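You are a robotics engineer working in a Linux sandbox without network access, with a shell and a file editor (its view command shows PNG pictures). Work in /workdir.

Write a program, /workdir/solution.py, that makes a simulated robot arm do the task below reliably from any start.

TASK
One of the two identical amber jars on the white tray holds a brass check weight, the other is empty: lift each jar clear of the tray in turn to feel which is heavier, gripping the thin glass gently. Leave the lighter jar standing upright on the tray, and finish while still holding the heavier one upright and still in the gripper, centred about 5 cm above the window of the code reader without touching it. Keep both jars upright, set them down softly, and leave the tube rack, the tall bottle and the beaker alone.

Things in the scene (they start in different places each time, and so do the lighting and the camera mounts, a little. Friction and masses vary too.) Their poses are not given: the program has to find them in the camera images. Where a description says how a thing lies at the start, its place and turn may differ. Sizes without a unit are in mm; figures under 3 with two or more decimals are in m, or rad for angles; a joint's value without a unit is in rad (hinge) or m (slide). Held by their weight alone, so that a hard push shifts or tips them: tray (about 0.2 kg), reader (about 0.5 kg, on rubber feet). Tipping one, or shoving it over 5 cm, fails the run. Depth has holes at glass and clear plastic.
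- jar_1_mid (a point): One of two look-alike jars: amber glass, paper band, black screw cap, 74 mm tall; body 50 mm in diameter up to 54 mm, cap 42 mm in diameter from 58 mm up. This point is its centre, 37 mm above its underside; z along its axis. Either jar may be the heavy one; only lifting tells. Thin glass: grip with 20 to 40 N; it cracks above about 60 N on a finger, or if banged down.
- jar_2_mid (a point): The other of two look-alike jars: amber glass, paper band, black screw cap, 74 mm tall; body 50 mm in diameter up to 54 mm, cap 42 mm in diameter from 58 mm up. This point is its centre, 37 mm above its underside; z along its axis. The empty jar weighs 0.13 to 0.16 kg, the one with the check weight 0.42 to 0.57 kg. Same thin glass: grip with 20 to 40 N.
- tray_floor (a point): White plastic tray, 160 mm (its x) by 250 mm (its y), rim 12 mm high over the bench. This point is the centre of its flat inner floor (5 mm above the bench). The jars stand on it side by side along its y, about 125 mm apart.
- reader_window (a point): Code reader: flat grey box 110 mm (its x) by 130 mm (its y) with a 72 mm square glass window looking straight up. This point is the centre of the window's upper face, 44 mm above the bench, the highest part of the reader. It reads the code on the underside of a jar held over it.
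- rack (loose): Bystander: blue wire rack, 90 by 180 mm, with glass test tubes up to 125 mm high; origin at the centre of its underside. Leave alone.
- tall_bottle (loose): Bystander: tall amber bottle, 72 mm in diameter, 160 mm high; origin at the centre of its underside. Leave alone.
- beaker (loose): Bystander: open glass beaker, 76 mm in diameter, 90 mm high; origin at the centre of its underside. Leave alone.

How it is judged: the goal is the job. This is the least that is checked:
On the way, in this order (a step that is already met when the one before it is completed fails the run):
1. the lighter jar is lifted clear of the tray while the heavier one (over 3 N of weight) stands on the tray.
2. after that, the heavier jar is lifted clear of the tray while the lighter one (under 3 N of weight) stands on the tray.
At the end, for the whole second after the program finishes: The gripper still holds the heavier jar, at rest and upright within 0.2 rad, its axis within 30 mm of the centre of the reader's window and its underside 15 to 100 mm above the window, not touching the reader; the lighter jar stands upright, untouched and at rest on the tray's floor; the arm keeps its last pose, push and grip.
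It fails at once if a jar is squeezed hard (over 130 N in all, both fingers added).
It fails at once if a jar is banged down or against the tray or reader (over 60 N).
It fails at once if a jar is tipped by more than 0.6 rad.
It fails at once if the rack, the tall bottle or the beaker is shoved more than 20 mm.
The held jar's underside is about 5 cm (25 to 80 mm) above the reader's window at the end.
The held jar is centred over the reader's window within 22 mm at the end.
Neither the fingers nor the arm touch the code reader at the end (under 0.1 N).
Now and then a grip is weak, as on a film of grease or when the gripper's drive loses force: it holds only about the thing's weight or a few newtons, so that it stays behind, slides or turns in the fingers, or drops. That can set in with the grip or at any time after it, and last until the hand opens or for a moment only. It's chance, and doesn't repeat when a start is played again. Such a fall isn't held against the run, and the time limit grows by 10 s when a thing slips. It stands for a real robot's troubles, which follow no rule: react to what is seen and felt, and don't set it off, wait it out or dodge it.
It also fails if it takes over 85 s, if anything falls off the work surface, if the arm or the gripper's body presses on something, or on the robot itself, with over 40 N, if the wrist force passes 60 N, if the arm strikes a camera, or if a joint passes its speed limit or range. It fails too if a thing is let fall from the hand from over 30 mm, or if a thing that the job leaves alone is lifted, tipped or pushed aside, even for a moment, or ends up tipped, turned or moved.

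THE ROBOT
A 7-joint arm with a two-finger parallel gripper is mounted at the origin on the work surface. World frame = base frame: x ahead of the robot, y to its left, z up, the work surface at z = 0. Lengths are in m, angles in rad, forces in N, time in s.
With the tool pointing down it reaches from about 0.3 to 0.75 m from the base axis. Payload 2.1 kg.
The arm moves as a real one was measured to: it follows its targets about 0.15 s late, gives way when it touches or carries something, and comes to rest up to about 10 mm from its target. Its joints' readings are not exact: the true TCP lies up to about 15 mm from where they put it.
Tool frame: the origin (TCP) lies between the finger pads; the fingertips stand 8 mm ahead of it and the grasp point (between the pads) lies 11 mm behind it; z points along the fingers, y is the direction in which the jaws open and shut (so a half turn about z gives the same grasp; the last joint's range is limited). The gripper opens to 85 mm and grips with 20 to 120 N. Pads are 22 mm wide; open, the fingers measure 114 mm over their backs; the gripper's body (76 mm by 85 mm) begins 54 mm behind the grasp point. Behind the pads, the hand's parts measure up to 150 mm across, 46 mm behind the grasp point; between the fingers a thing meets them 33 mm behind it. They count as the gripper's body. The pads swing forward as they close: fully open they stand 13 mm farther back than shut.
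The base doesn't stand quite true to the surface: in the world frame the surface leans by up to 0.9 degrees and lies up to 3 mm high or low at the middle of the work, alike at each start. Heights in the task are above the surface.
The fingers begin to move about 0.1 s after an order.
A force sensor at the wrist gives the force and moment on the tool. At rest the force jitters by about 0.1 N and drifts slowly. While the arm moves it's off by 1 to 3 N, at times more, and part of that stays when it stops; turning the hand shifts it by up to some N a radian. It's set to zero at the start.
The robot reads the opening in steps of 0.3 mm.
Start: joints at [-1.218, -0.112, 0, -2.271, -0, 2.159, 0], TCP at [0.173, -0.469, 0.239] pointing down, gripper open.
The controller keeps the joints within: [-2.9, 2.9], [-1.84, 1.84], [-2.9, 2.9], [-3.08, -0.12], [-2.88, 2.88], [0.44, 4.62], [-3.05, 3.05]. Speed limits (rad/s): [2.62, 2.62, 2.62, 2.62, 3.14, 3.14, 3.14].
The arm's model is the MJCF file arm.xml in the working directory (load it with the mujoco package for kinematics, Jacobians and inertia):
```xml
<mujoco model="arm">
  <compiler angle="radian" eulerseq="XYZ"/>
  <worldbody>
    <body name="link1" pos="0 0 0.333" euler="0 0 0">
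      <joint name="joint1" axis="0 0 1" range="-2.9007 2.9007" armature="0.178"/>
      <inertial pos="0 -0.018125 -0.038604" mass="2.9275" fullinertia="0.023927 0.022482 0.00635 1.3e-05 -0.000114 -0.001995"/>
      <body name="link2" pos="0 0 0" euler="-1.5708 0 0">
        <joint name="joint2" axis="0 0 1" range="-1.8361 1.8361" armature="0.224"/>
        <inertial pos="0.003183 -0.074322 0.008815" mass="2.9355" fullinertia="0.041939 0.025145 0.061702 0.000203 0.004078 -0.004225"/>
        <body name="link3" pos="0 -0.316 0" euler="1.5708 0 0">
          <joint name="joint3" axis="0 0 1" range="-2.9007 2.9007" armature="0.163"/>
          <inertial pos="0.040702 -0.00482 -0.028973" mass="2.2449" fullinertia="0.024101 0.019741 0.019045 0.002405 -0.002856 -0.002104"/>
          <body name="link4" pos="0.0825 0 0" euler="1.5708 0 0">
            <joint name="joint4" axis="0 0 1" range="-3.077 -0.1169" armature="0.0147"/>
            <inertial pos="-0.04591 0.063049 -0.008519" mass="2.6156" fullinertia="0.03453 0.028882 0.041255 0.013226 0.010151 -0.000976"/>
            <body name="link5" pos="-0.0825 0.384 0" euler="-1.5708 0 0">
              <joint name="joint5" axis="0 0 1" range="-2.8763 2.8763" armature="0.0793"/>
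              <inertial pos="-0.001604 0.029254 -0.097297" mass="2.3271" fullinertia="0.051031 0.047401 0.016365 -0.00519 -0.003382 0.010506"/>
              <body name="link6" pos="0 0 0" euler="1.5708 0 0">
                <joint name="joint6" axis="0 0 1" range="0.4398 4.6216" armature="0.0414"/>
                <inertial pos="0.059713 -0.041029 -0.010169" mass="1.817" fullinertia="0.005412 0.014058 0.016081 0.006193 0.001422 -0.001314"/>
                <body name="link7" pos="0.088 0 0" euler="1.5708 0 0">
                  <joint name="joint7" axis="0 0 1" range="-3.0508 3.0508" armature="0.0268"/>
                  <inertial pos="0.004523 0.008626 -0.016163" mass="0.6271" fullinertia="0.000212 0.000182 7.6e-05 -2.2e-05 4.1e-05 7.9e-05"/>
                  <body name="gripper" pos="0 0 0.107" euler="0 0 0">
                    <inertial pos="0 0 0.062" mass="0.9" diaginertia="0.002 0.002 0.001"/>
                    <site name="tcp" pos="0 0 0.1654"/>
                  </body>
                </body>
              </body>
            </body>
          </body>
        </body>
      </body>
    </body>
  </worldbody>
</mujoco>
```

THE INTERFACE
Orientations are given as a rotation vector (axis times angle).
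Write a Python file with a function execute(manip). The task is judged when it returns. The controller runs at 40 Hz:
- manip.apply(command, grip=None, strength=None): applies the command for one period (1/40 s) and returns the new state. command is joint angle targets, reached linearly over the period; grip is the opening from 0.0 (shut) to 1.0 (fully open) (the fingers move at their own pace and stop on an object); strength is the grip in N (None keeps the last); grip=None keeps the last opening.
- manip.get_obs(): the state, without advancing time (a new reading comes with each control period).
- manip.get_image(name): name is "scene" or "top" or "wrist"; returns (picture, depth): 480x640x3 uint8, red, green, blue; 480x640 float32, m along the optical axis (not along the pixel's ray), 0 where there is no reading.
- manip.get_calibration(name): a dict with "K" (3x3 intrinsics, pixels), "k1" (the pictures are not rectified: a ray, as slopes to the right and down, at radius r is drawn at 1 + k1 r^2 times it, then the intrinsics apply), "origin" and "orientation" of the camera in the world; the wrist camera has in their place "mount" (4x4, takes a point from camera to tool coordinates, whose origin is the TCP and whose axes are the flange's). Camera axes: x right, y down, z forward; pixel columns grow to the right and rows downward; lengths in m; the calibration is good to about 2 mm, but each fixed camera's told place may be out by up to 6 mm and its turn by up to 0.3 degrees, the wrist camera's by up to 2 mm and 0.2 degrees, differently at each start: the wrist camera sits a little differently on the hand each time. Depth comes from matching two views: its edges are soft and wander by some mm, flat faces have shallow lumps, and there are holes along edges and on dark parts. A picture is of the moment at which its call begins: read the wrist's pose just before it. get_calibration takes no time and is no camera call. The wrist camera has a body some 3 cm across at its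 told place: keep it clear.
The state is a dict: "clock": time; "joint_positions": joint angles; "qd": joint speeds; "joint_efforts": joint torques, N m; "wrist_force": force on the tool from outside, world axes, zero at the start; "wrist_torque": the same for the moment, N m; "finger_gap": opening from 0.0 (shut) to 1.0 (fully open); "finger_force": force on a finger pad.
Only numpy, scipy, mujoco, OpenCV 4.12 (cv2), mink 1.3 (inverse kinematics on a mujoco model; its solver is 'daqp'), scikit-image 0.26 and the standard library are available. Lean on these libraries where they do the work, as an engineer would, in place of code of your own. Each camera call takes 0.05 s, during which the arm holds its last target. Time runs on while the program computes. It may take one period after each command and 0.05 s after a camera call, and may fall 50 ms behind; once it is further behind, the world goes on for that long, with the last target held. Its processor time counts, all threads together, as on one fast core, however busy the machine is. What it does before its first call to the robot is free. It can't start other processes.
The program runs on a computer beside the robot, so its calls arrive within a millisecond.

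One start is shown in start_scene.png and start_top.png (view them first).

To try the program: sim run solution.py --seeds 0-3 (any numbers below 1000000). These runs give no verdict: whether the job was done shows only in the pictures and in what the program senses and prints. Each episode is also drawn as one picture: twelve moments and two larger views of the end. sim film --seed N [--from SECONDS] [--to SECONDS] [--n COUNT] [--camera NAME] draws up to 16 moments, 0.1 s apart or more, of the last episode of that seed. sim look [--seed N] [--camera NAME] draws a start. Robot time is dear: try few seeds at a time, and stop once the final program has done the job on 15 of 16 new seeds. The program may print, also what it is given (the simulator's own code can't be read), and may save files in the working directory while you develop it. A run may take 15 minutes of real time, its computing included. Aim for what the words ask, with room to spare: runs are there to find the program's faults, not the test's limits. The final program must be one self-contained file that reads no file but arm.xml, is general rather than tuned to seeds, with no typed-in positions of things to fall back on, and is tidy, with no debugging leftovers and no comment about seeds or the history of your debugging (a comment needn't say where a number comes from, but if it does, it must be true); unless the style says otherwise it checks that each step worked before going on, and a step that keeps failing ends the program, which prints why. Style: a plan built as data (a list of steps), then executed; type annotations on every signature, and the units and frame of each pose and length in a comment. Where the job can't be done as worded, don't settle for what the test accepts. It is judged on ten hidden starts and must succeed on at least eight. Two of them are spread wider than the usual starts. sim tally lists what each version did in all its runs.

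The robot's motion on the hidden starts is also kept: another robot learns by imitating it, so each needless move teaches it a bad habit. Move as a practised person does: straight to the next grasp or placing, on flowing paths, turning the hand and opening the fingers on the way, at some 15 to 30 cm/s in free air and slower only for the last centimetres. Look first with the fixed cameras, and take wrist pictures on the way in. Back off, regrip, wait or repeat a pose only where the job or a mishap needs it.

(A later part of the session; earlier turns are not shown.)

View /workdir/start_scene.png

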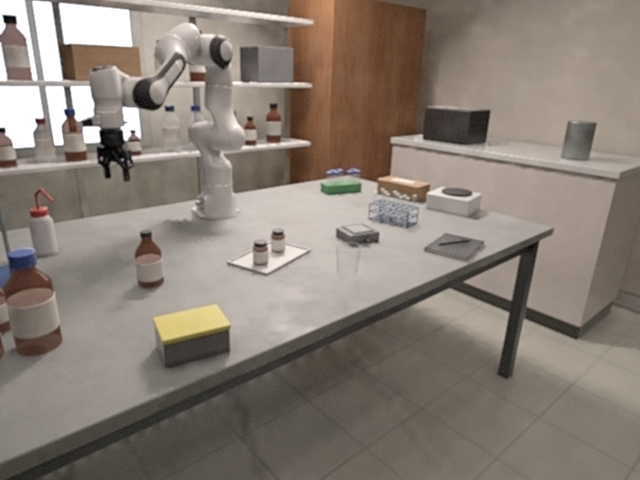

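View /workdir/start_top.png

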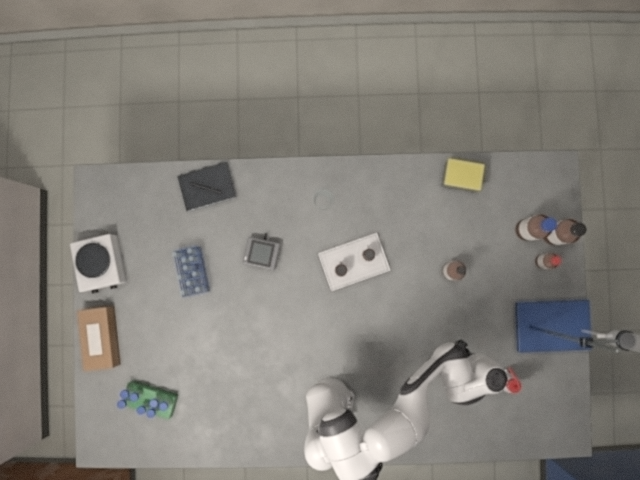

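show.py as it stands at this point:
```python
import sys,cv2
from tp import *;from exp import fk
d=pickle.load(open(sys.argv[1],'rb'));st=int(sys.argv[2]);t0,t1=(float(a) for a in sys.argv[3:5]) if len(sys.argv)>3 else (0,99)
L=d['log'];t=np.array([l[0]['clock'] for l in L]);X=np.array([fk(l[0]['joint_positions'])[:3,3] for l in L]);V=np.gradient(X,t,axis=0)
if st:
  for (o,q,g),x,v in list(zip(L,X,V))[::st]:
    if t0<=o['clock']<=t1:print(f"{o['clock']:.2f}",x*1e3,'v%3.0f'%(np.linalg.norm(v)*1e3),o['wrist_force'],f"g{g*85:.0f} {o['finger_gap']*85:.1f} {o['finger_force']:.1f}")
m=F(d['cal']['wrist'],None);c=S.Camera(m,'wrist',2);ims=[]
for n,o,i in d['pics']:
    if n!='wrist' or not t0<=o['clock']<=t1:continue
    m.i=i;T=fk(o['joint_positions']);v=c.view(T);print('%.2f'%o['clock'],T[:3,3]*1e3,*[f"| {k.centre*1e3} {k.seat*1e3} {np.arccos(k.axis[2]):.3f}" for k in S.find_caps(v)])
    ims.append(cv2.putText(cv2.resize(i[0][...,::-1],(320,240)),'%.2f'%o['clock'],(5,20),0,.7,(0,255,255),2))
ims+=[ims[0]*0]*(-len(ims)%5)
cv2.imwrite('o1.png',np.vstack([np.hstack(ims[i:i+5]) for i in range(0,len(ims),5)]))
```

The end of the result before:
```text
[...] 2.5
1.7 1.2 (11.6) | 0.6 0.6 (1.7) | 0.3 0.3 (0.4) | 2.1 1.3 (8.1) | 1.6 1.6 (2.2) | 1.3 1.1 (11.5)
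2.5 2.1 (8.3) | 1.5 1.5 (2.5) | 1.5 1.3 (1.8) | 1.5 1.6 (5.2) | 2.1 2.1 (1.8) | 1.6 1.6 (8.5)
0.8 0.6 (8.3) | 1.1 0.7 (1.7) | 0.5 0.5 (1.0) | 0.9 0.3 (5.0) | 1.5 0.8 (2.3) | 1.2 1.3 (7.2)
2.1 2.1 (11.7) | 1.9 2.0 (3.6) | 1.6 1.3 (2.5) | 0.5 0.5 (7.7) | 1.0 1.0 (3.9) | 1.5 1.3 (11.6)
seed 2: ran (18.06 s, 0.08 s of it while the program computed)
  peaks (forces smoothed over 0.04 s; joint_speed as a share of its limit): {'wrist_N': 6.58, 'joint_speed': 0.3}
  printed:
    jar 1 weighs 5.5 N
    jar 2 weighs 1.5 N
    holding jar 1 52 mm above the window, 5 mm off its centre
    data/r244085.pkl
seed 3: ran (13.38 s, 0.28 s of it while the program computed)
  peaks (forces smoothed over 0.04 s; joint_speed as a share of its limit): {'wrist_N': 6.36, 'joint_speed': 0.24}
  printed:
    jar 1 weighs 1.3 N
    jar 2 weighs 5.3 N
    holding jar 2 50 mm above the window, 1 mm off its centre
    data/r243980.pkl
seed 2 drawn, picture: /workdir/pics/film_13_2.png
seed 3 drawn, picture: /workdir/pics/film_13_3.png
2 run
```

```bash
cd /workdir; python show.py data/r244085.pkl 3
```

View /workdir/o1.png

```text
0.16 [ 172.6 -468.8  239. ] v  1 [-0.2  0.1  0.1] g85 85.1 0.0
0.23 [ 172.6 -468.7  238.9] v  4 [-0.  -0.1  0.2] g85 85.1 0.0
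0.31 [ 173.  -468.   238.4] v 30 [-1.  -0.6 -0.4] g85 85.1 0.0
0.38 [ 175.7 -464.7  237.7] v 89 [-1.1 -1.5 -0.5] g85 85.1 0.0
0.46 [ 181.3 -457.8  236.9] v149 [-0.5 -1.5 -0.8] g85 85.1 0.0
0.53 [ 189.1 -447.   235.9] v206 [-0.4 -1.3  0.2] g85 85.1 0.0
0.61 [ 198.7 -432.8  234.2] v247 [-0.8 -0.6 -0.6] g85 85.1 0.0
0.68 [ 208.8 -416.6  231.9] v260 [0.6 0.1 0.8] g85 85.1 0.0
0.76 [ 218.7 -400.1  229.4] v255 [ 0.4 -0.5 -0.4] g85 85.1 0.0
0.83 [ 228.4 -383.9  226.7] v253 [ 0.1 -0.7  0.4] g85 85.1 0.0
0.91 [ 238.4 -367.9  223.8] v256 [ 1.2 -1.   0. ] g85 85.1 0.0
0.98 [ 248.8 -351.9  221. ] v259 [-0.7  0.3  1.5] g85 85.1 0.0
1.06 [ 259.4 -335.8  218.1] v260 [-0.5 -0.7  0.4] g85 85.1 0.0
1.13 [ 270.1 -319.7  215.3] v259 [ 0.2 -0.9  1. ] g85 85.1 0.0
1.21 [ 280.6 -303.6  212.5] v258 [-1.5 -0.8  0.1] g85 85.1 0.0
1.28 [ 291.2 -287.6  209.7] v259 [ 0.1 -1.7 -0.1] g85 85.1 0.0
1.36 [ 301.7 -271.5  207. ] v259 [-0.8 -0.6 -1.8] g85 85.1 0.0
1.43 [ 312.2 -255.4  204.3] v259 [ 0.6 -0.4 -1.6] g85 85.1 0.0
1.51 [ 322.7 -239.3  201.6] v257 [ 0.6 -0.1 -1.3] g85 85.1 0.0
1.58 [ 332.8 -223.   199.4] v256 [-0.1  1.3 -0.1] g85 85.1 0.0
1.66 [ 342.7 -206.7  197.1] v256 [-0.8 -0.2 -0.4] g85 85.1 0.0
1.73 [ 353.  -190.7  194.5] v257 [ 0.1 -0.4 -0.4] g85 85.1 0.0
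1.81 [ 363.2 -174.6  191.2] v257 [ 0.5  0.8 -1.3] g85 85.1 0.0
1.88 [ 373.9 -158.8  188.5] v257 [ 0.2 -0.   0.9] g85 85.1 0.0
1.96 [ 385.  -143.1  186.2] v258 [-0.9  0.   0.4] g85 85.1 0.0
2.03 [ 395.9 -127.4  183.8] v258 [-0.2  0.6 -0. ] g85 85.1 0.0
2.11 [ 406.6 -111.5  181.1] v258 [ 0.7 -0.6 -1.3] g85 85.1 0.0
2.18 [417.2 -95.5 178.3] v258 [ 0.8  2.3 -0.2] g85 85.1 0.0
2.26 [427.9 -79.5 175.6] v259 [-0.1  0.1  0.2] g85 85.1 0.0
2.33 [438.5 -63.5 172.9] v259 [ 0.4  0.7 -0.6] g85 85.1 0.0
2.41 [449.1 -47.6 170.3] v258 [-1.   1.3  0.1] g85 85.1 0.0
2.48 [459.7 -31.7 167.7] v258 [-0.4 -0.   0.2] g85 85.1 0.0
2.56 [470.4 -15.7 165.1] v258 [-0.  -0.1  1. ] g85 85.1 0.0
2.63 [481.    0.3 162.5] v259 [-0.3 -0.7  0.3] g85 85.1 0.0
2.76 [499.3  27.6 158.2] v270 [ 0.5  2.2 -1.6] g85 85.1 0.0
2.83 [510.2  43.3 155.5] v251 [-1.2  1.2 -1.2] g85 85.1 0.0
2.91 [521.   57.9 152.6] v228 [-0.6  1.7 -0.4] g85 85.1 0.0
3.03 [533.   76.2 142.9] v159 [1.1 1.6 1. ] g85 85.1 0.0
3.11 [536.2  80.9 134. ] v137 [0.9 1.8 0.6] g85 85.1 0.0
3.18 [537.2  81.4 123.5] v149 [ 0.7 -0.   0.7] g85 85.1 0.0
3.31 [535.8  81.1 102.5] v179 [ 0.3 -0.8  0.1] g85 85.1 0.0
3.38 [535.   81.   89.8] v163 [-0.5  0.1  0.3] g85 85.1 0.0
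3.46 [534.9  81.1  77.9] v151 [-0.2  0.5  0. ] g85 85.1 0.0
3.53 [534.9  81.4  67.2] v134 [ 1.1  0.7 -0.1] g85 85.1 0.0
3.61 [535.1  81.8  58.2] v105 [-0.3 -0.  -0.3] g85 85.1 0.0
3.68 [535.2  82.2  51.7] v 67 [-0.4 -0.6 -0.1] g85 85.1 0.0
3.76 [535.2  82.5  48.1] v 31 [-0.5  0.6 -0.4] g85 85.1 0.0
3.83 [535.4  82.6  46.8] v  7 [-0.4  0.5 -0. ] g85 85.1 0.0
3.91 [536.   82.7  46.9] v 13 [-0.1  0.5  0.3] g85 85.1 0.0
3.98 [536.7  82.8  47.3] v  8 [0.1 0.6 0.3] g56 85.1 0.0
4.06 [537.   82.8  47.2] v  4 [0.2 0.3 0.1] g56 79.4 0.0
4.13 [536.9  82.9  46.8] v  6 [-0.2  0.3  0.2] g55 69.5 0.0
4.21 [536.8  82.8  46.4] v  5 [-0.2  0.5  0.3] g50 58.7 0.0
4.28 [536.8  82.8  46.1] v  3 [0.1 0.4 0.2] g0 51.9 0.0
4.36 [537.3  82.8  46.4] v 18 [-1.8 -0.8  2.2] g0 46.8 30.9
4.48 [537.8  82.8  46.4] v  1 [-0.6  0.3  1.5] g0 46.8 32.2
4.56 [538.   82.9  46.6] v  4 [-0.3  0.2 -2. ] g0 46.8 31.8
4.63 [538.4  82.9  46.9] v 16 [-0.3  0.3 -5.6] g0 46.8 31.5
4.71 [539.8  83.2  48.9] v 54 [ 0.  -0.2 -6. ] g0 46.8 31.6
4.78 [541.1  83.4  54.6] v101 [ 0.5  0.5 -6.7] g0 46.8 31.6
4.86 [541.3  83.4  63.4] v129 [ 0.9  0.3 -6.5] g0 46.8 31.6
4.93 [540.8  83.3  72.9] v118 [-0.4  0.2 -4.9] g0 46.8 31.6
5.01 [540.1  83.2  80.4] v 79 [-0.  -0.2 -4.9] g0 46.8 31.6
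5.08 [539.6  83.1  84.4] v 30 [ 0.2  0.2 -4.7] g0 46.8 31.6
5.16 [539.1  83.   85.1] v 10 [-0.2  0.2 -4.6] g0 46.8 31.6
5.23 [538.3  83.   84.5] v 11 [ 0.   0.4 -5.6] g0 46.8 31.6
5.31 [537.9  82.9  84.2] v  4 [-0.2  0.6 -5.5] g0 46.8 31.6
5.38 [537.8  82.9  84.2] v  1 [-0.   0.2 -5.4] g0 46.8 31.6
5.46 [537.8  82.8  84.2] v  1 [ 0.1  0.5 -5.3] g0 46.8 31.6
5.53 [537.8  82.8  84.2] v  0 [-0.2  0.4 -5.1] g0 46.8 31.6
5.61 [537.8  82.9  84.2] v  1 [-0.   0.2 -5.3] g0 46.8 31.6
5.73 [537.8  82.9  84.2] v  1 [-0.1  0.4 -5.1] g0 46.8 31.6
5.81 [537.8  82.9  84.2] v  3 [ 0.1  0.4 -4.6] g0 46.8 31.6
5.88 [537.   82.7  83.5] v 33 [ 0.6 -0.3 -3.9] g0 46.8 31.6
5.96 [535.2  82.4  79.9] v 74 [-0.7  0.6 -4.2] g0 46.8 31.6
6.03 [534.1  82.3  73. ] v108 [-1.1  0.9 -3.7] g0 46.8 31.6
6.11 [534.1  82.3  64.6] v111 [-0.2  0.2 -5.5] g0 46.8 31.6
6.18 [534.6  82.4  57.1] v 83 [-0.4  0.9 -6.2] g0 46.8 31.6
6.26 [535.4  82.5  52.4] v 45 [-0.  -0.6 -6. ] g0 46.8 31.6
6.33 [536.5  82.7  50.4] v 20 [ 0.2  0.3 -5.8] g0 46.8 31.6
6.41 [537.3  82.8  49.7] v 11 [ 0.   0.  -5.4] g0 46.8 31.6
6.48 [537.5  82.8  48.9] v 14 [ 0.   0.4 -4.9] g0 46.8 31.6
6.56 [537.3  82.8  47.6] v 20 [ 0.3  0.1 -5.3] g0 46.8 31.6
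6.63 [537.4  82.8  46.6] v 11 [-1.2 -0.3 -1.7] g0 46.8 32.0
6.71 [538.   83.   46.6] v  4 [-0.2  0.2 -1.7] g85 46.8 32.1
6.78 [537.9  83.   46. ] v 14 [0.3 0.2 0.2] g85 52.8 0.0
6.91 [537.4  82.9  44.3] v 12 [-0.2  0.4  0.2] g85 70.6 0.0
6.98 [537.3  82.9  43.7] v  4 [0.  0.3 0.2] g85 80.6 0.0
7.06 [537.7  82.9  43.9] v 22 [-0.2  0.4 -0.4] g85 84.8 0.0
7.13 [540.2  83.3  46.1] v 67 [ 0.6  0.3 -0.7] g85 85.1 0.0
7.21 [542.9  83.7  51.3] v 93 [ 0.6  0.6 -0.7] g85 85.1 0.0
7.28 [543.8  83.9  59.5] v129 [-0.3 -0.2 -0. ] g85 85.1 0.0
7.36 [543.8  83.9  70.5] v161 [-0.3  0.8 -0.2] g85 85.1 0.0
7.43 [543.2  84.1  83. ] v166 [-0.3 -1.1  0.5] g85 85.1 0.0
7.51 [542.9  86.7  94.7] v154 [ 0.6 -0.9 -0. ] g85 85.1 0.0
7.58 [544.1  93.2 103.8] v155 [ 0.2 -1.4  1.9] g85 85.1 0.0
7.66 [546.6 104.  109.5] v184 [ 0.5 -1.1  1.5] g85 85.1 0.0
7.73 [550.6 118.4 112.2] v224 [-1.  -0.7 -0.1] g85 85.1 0.0
7.81 [556.7 135.3 112.5] v250 [-1.6 -0.7  1. ] g85 85.1 0.0
7.88 [564.1 152.8 111.7] v245 [-0.8 -0.7  0.8] g85 85.1 0.0
8.01 [575.3 177.3 107.6] v187 [0.3 1.7 1.8] g85 85.1 0.0
8.08 [578.9 187.4 102. ] v144 [0.8 1.6 1.8] g85 85.1 0.0
8.16 [578.7 193.7  93.2] v149 [0.6 0.7 1.2] g85 85.1 0.0
8.23 [577.7 197.1  82.4] v151 [-0.3  0.9  0.5] g85 85.1 0.0
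8.31 [577.7 198.4  71.3] v143 [-0.2  1.2 -0.7] g85 85.1 0.0
8.38 [577.9 199.   61.3] v117 [ 0.2  0.1 -0.3] g85 85.1 0.0
8.46 [578.  199.6  53.9] v 79 [ 0.9 -0.2 -1.2] g85 85.1 0.0
8.53 [577.9 200.   49.6] v 39 [ 0.2  0.6 -0.4] g85 85.1 0.0
8.61 [577.9 200.1  47.8] v 12 [ 0.1 -0.  -0.7] g85 85.1 0.0
8.68 [577.8 200.1  47.4] v  2 [ 0.1  0.3 -0. ] g85 85.1 0.0
8.76 [577.7 200.1  47.3] v  1 [-0.   0.3 -0. ] g56 85.1 0.0
8.83 [577.7 200.   47.2] v  3 [ 0.  -0.1  0.2] g56 82.5 0.0
8.91 [577.6 200.   46.9] v  5 [0.  0.3 0.2] g56 72.9 0.0
8.98 [577.5 200.   46.6] v  4 [0.1 0.1 0.1] g51 62.4 0.0
9.06 [577.4 199.9  46.4] v  2 [0.  0.2 0.2] g46 53.6 0.0
9.13 [577.5 200.   46.4] v 11 [-2.7 -0.7  7.8] g0 48.5 17.6
9.26 [577.9 200.1  46.7] v  1 [-0.2  0.   1.6] g0 47.9 31.5
9.33 [578.  200.2  46.7] v  4 [-0.7 -0.3  1.3] g0 47.9 31.5
9.41 [578.4 200.3  47. ] v 15 [-0.4  0.3 -1.8] g0 47.9 31.2
9.48 [579.7 200.8  49.4] v 65 [-0.3  0.5 -3.2] g0 47.9 31.2
9.56 [581.6 201.4  55.9] v115 [ 0.8 -0.1 -2.6] g0 47.9 31.2
9.63 [582.3 201.6  65.5] v138 [ 0.2 -0.7 -2.2] g0 47.9 31.2
9.71 [581.9 201.5  75.6] v124 [ 1.  -0.8 -1.2] g0 47.9 31.2
9.78 [580.9 201.2  83.3] v 76 [-0.3 -0.2 -0.5] g0 47.9 31.2
9.86 [579.7 200.7  86.7] v 26 [ 0.2  0.2 -1. ] g0 47.9 31.2
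9.93 [578.9 200.5  86.9] v 15 [ 0.  -0.2 -1.6] g0 47.9 31.2
10.01 [578.  200.2  86.2] v  9 [-0.2  0.3 -1.9] g0 47.9 31.2
10.08 [577.9 200.1  86. ] v  1 [ 0.1  0.2 -1.3] g0 47.9 31.2
10.16 [577.9 200.1  86. ] v  0 [ 0.1  0.3 -1.7] g0 47.9 31.2
10.23 [577.9 200.1  86. ] v  0 [-0.1  0.2 -1.7] g0 47.9 31.2
10.31 [577.9 200.1  86. ] v  1 [ 0.1  0.3 -1.7] g0 47.9 31.2
10.38 [577.8 200.1  86. ] v  1 [ 0.   0.7 -1.4] g0 47.9 31.2
10.51 [577.9 200.1  86. ] v  0 [ 0.2  0.3 -1.5] g0 47.9 31.2
10.58 [577.7 200.   85.8] v 13 [ 0.8  0.  -1.4] g0 47.9 31.2
10.66 [576.1 199.5  84.4] v 50 [ 0.8  0.7 -1.2] g0 47.9 31.2
10.73 [573.9 198.8  80.2] v 80 [-0.5  0.3 -0.7] g0 47.9 31.2
10.81 [573.4 198.5  73. ] v109 [-0.1  0.4 -0.8] g0 47.9 31.2
10.88 [573.9 198.8  64.4] v113 [-0.9 -0.4 -1.4] g0 47.9 31.2
10.96 [575.4 199.2  57.1] v 84 [ 0.2 -0.1 -1.9] g0 47.9 31.2
11.03 [576.9 199.8  52.5] v 46 [ 0.1  0.2 -2.1] g0 47.9 31.2
11.11 [577.8 200.1  50.4] v 18 [-0.3  0.5 -1.5] g0 47.9 31.2
11.18 [578.  200.2  49.6] v  9 [ 0.2  0.3 -1.2] g0 47.9 31.2
11.26 [577.9 200.1  48.7] v 15 [ 0.1  0.3 -1.2] g0 47.9 31.2
11.33 [577.7 200.1  47.4] v 20 [-0.4  0.3 -1.6] g0 47.9 31.2
11.41 [578.1 200.3  46.8] v  8 [ 0.3  0.3 -0.4] g85 47.9 31.2
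11.48 [578.6 200.4  46.9] v  4 [ 0.1  0.4 -1.1] g85 47.9 31.3
11.56 [578.5 200.4  46.4] v 13 [0.  0.2 0.4] g85 57.6 0.0
11.68 [578.  200.2  44.7] v 12 [-0.1 -0.1 -0.3] g85 74.9 0.0
11.76 [577.9 200.2  44.1] v  2 [ 0.1  0.4 -0.1] g85 84.2 0.0
11.83 [579.  200.6  44.9] v 41 [-0.3 -0.4 -0.4] g85 85.1 0.0
11.91 [582.1 201.7  48.3] v 79 [ 0.4  0.5 -0.7] g85 85.1 0.0
11.98 [584.2 202.6  54.7] v105 [ 0.1  0.8 -0.1] g85 85.1 0.0
12.06 [584.6 202.8  63.9] v140 [-0.   0.5 -1.2] g85 85.1 0.0
12.13 [584.4 202.7  75.5] v165 [ 0.8  0.5 -1.5] g85 85.1 0.0
12.21 [583.6 202.   88. ] v161 [1.3 0.4 0.4] g85 85.1 0.0
12.28 [582.1 198.1  98.7] v152 [0.2 1.3 1.3] g85 85.1 0.0
12.36 [579.8 188.9 106.3] v180 [0.2 2.4 0.9] g85 85.1 0.0
12.43 [575.5 174.8 110.5] v233 [0.7 1.6 1.1] g85 85.1 0.0
12.51 [568.8 157.2 111.5] v261 [ 0.9 -0.8  0.6] g85 85.1 0.0
12.58 [561.7 138.7 111. ] v263 [ 0.2 -0.6 -0.7] g85 85.1 0.0
12.71 [550.  111.1 108.6] v211 [ 0.  -0.5  2. ] g85 85.1 0.0
12.78 [544.2  99.  104.9] v157 [0.2 0.5 1. ] g85 85.1 0.0
12.86 [540.5  91.1  98.8] v139 [-0.4  0.7  1.2] g85 85.1 0.0
12.93 [538.   86.4  89.9] v144 [-0.6 -0.6  0.9] g85 85.1 0.0
13.01 [537.3  84.7  78.7] v155 [-0.1  0.3 -0.1] g85 85.1 0.0
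13.08 [537.8  84.3  67.4] v144 [ 0.1  0.7 -0.7] g85 85.1 0.0
13.16 [538.4  83.7  57.7] v112 [ 0.7  0.2 -0.6] g85 85.1 0.0
13.23 [538.7  83.1  51. ] v 66 [ 0.3  0.4 -0.8] g85 85.1 0.0
13.31 [538.9  82.8  47.7] v 25 [-0.   0.6 -0.8] g85 85.1 0.0
13.38 [539.3  82.8  47. ] v  9 [-0.1 -0.  -0.4] g85 85.1 0.0
13.46 [540.3  83.   47.5] v 17 [-0.1  0.   0.3] g85 85.1 0.0
13.53 [541.2  83.1  48. ] v  8 [-0.1  0.7  0.1] g56 85.1 0.0
13.61 [541.3  83.2  47.9] v  5 [-0.2  0.2  0. ] g56 79.4 0.0
13.68 [541.1  83.1  47.3] v  9 [0.  0.3 0. ] g55 69.5 0.0
13.76 [540.8  83.1  46.7] v  6 [ 0.1  0.1 -0.2] g50 58.7 0.0
13.83 [540.6  83.1  46.5] v  3 [0.1 0.3 0.1] g0 51.9 0.0
13.91 [541.1  83.2  46.8] v 13 [ 1.4  1.1 -2.6] g0 47.9 31.9
14.03 [541.3  83.2  46.8] v  1 [-0.5  0.4  0.9] g0 47.9 32.4
14.11 [541.6  83.3  47. ] v  4 [ 0.8  0.3 -5. ] g0 47.9 31.8
14.18 [541.8  83.3  47.1] v 10 [-0.3  0.2 -5.6] g0 47.9 31.8
14.26 [543.2  83.5  48.5] v 42 [-0.   0.5 -6.1] g0 47.9 31.8
14.33 [544.7  83.6  52.4] v 69 [ 0.3  1.6 -6.4] g0 47.9 31.8
14.41 [545.2  81.9  58.5] v103 [ 0.7  1.1 -6. ] g0 47.9 31.8
14.48 [544.9  76.6  66. ] v145 [-0.2  1.5 -4.9] g0 47.9 31.8
14.61 [542.2  58.   78.9] v212 [ 0.3  0.3 -4.6] g0 47.9 31.8
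14.68 [539.4  42.8  85.1] v235 [ 0.5  1.6 -4.1] g0 47.9 31.8
14.76 [535.9  25.1  89.8] v256 [-0.2  1.  -4.3] g0 47.9 31.8
14.83 [532.3   6.3  93.5] v261 [-0.5  0.7 -5.1] g0 47.9 31.8
14.91 [528.8 -12.4  97.1] v257 [-1.2  0.3 -4.9] g0 47.9 31.8
14.98 [525.6 -31.  100.8] v255 [-1.4 -0.2 -5.2] g0 47.9 31.8
15.11 [520.5 -62.4 107.3] v268 [-1.3  3.  -4.8] g0 47.9 31.8
15.18 [517.3 -81.5 111.3] v255 [ 0.1  2.4 -5.6] g0 47.9 31.8
15.26 [513.7 -99.8 115. ] v255 [-1.8  1.3 -5.7] g0 47.9 31.8
15.33 [ 510.3 -118.4  118.9] v260 [-0.7  1.3 -4.2] g0 47.9 31.8
15.41 [ 507.4 -137.3  123.2] v260 [ 0.2 -0.2 -4.3] g0 47.9 31.8
15.48 [ 504.6 -155.9  127.2] v250 [-0.6 -0.9 -4.1] g0 47.9 31.8
15.56 [ 501.5 -173.5  130.7] v234 [-0.3 -0.3 -5. ] g0 47.9 31.8
15.68 [ 495.5 -200.   135.2] v203 [-0.  -1.  -3.7] g0 47.9 31.8
15.76 [ 492.2 -214.6  136.6] v205 [ 0.4  1.9 -3.9] g0 47.9 31.8
15.83 [ 489.1 -229.9  137.4] v206 [-0.2  0.3 -4.2] g0 47.9 31.8
15.91 [ 486.3 -244.4  137.8] v184 [ 0.5  0.6 -4.9] g0 47.9 31.8
15.98 [ 484.3 -257.3  137.7] v166 [ 0.6 -0.6 -5.4] g0 47.9 31.8
16.06 [ 482.4 -269.2  137.5] v152 [ 0.3  0.1 -5.1] g0 47.9 31.8
16.18 [ 480.  -285.3  137.5] v105 [-0.3 -0.2 -5.5] g0 47.9 31.8
16.26 [ 479.2 -291.9  137.6] v 70 [ 0.2 -0.1 -5.6] g0 47.9 31.8
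16.33 [ 478.5 -295.7  137.6] v 35 [ 0.4 -0.5 -4.8] g0 47.9 31.8
16.41 [ 478.  -297.3  137.6] v 12 [ 0.3 -0.4 -5.3] g0 47.9 31.8
16.48 [ 477.7 -297.6  137.6] v  4 [ 0.1  0.2 -5.2] g0 47.9 31.8
16.56 [ 477.6 -297.8  137.5] v  3 [ 0.1 -0.  -5.2] g0 47.9 31.8
16.63 [ 477.5 -298.1  137.5] v  4 [-0.1  0.5 -5.1] g0 47.9 31.8
16.71 [ 477.3 -298.3  137.6] v  4 [ 0.1  0.1 -5.3] g0 47.9 31.8
2.66 [484.6   5.6 161.6] | [574.3 202.2  78.4] [  97.2 -193.2   82.6] 0.027
2.91 [521.   57.9 152.6] | [537.8  82.   80.3] [ 20.9 -20.8  72.3] 0.015 | [573.5 202.1  79.2] [  76.8 -132.9   73.3] 0.021
3.21 [537.2  81.3 119.6] | [537.5  82.9  80.6] [ 1.  -1.4 39.1] 0.026
4.38 [537.6  82.8  46.5] | [538.7  84.7  80.7] [  1.5  -1.6 -34.2] 0.014
5.61 [537.8  82.9  84.2] | [538.7  84.7 118.3] [  1.3  -1.5 -34.1] 0.011
6.83 [537.6  82.9  45.3] | [539.2  85.1  80.6] [  1.9  -1.8 -35.3] 0.018
7.91 [566.6 158.3 111.3] | [541.   83.9  81.6] [-31.5  72.   29.7] 0.023 | [577.7 199.8  80.8] [ 14.5 -40.5  30.5] 0.024
9.18 [577.9 200.2  46.7] | [580.5 201.9  81.4] [  2.4  -1.7 -34.7] 0.019
10.41 [577.9 200.1  86. ] | [579.4 201.1 120.7] [  1.6  -1.1 -34.7] 0.024
11.58 [578.3 200.3  46.1] | [580.2 202.   81.4] [  1.7  -1.7 -35.3] 0.022
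12.63 [556.9 126.8 110.4] | [540.7  83.7  81.2] [-15.4  43.3  29.3] 0.018
13.93 [541.2  83.2  46.8] | [540.4  84.9  80.6] [ -0.9  -1.7 -33.8] 0.019
14.48 [544.9  76.6  66. ] | [543.3  78.2  99.8] [ -1.3  -1.5 -33.8] 0.028
15.03 [523.6 -43.4 103.3] | [522.2 -41.6 137.1] [ -1.6  -1.4 -33.8] 0.024
15.56 [ 501.5 -173.5  130.7] | [ 500.6 -171.   164.4] [ -1.8  -1.8 -33.7] 0.025
16.11 [ 481.4 -276.3  137.5] | [ 480.8 -274.2  171.2] [ -1.6  -1.4 -33.7] 0.022
16.71 [ 477.3 -298.3  137.6] | [ 476.8 -296.   171.3] [ -1.8  -1.5 -33.7] 0.022
```

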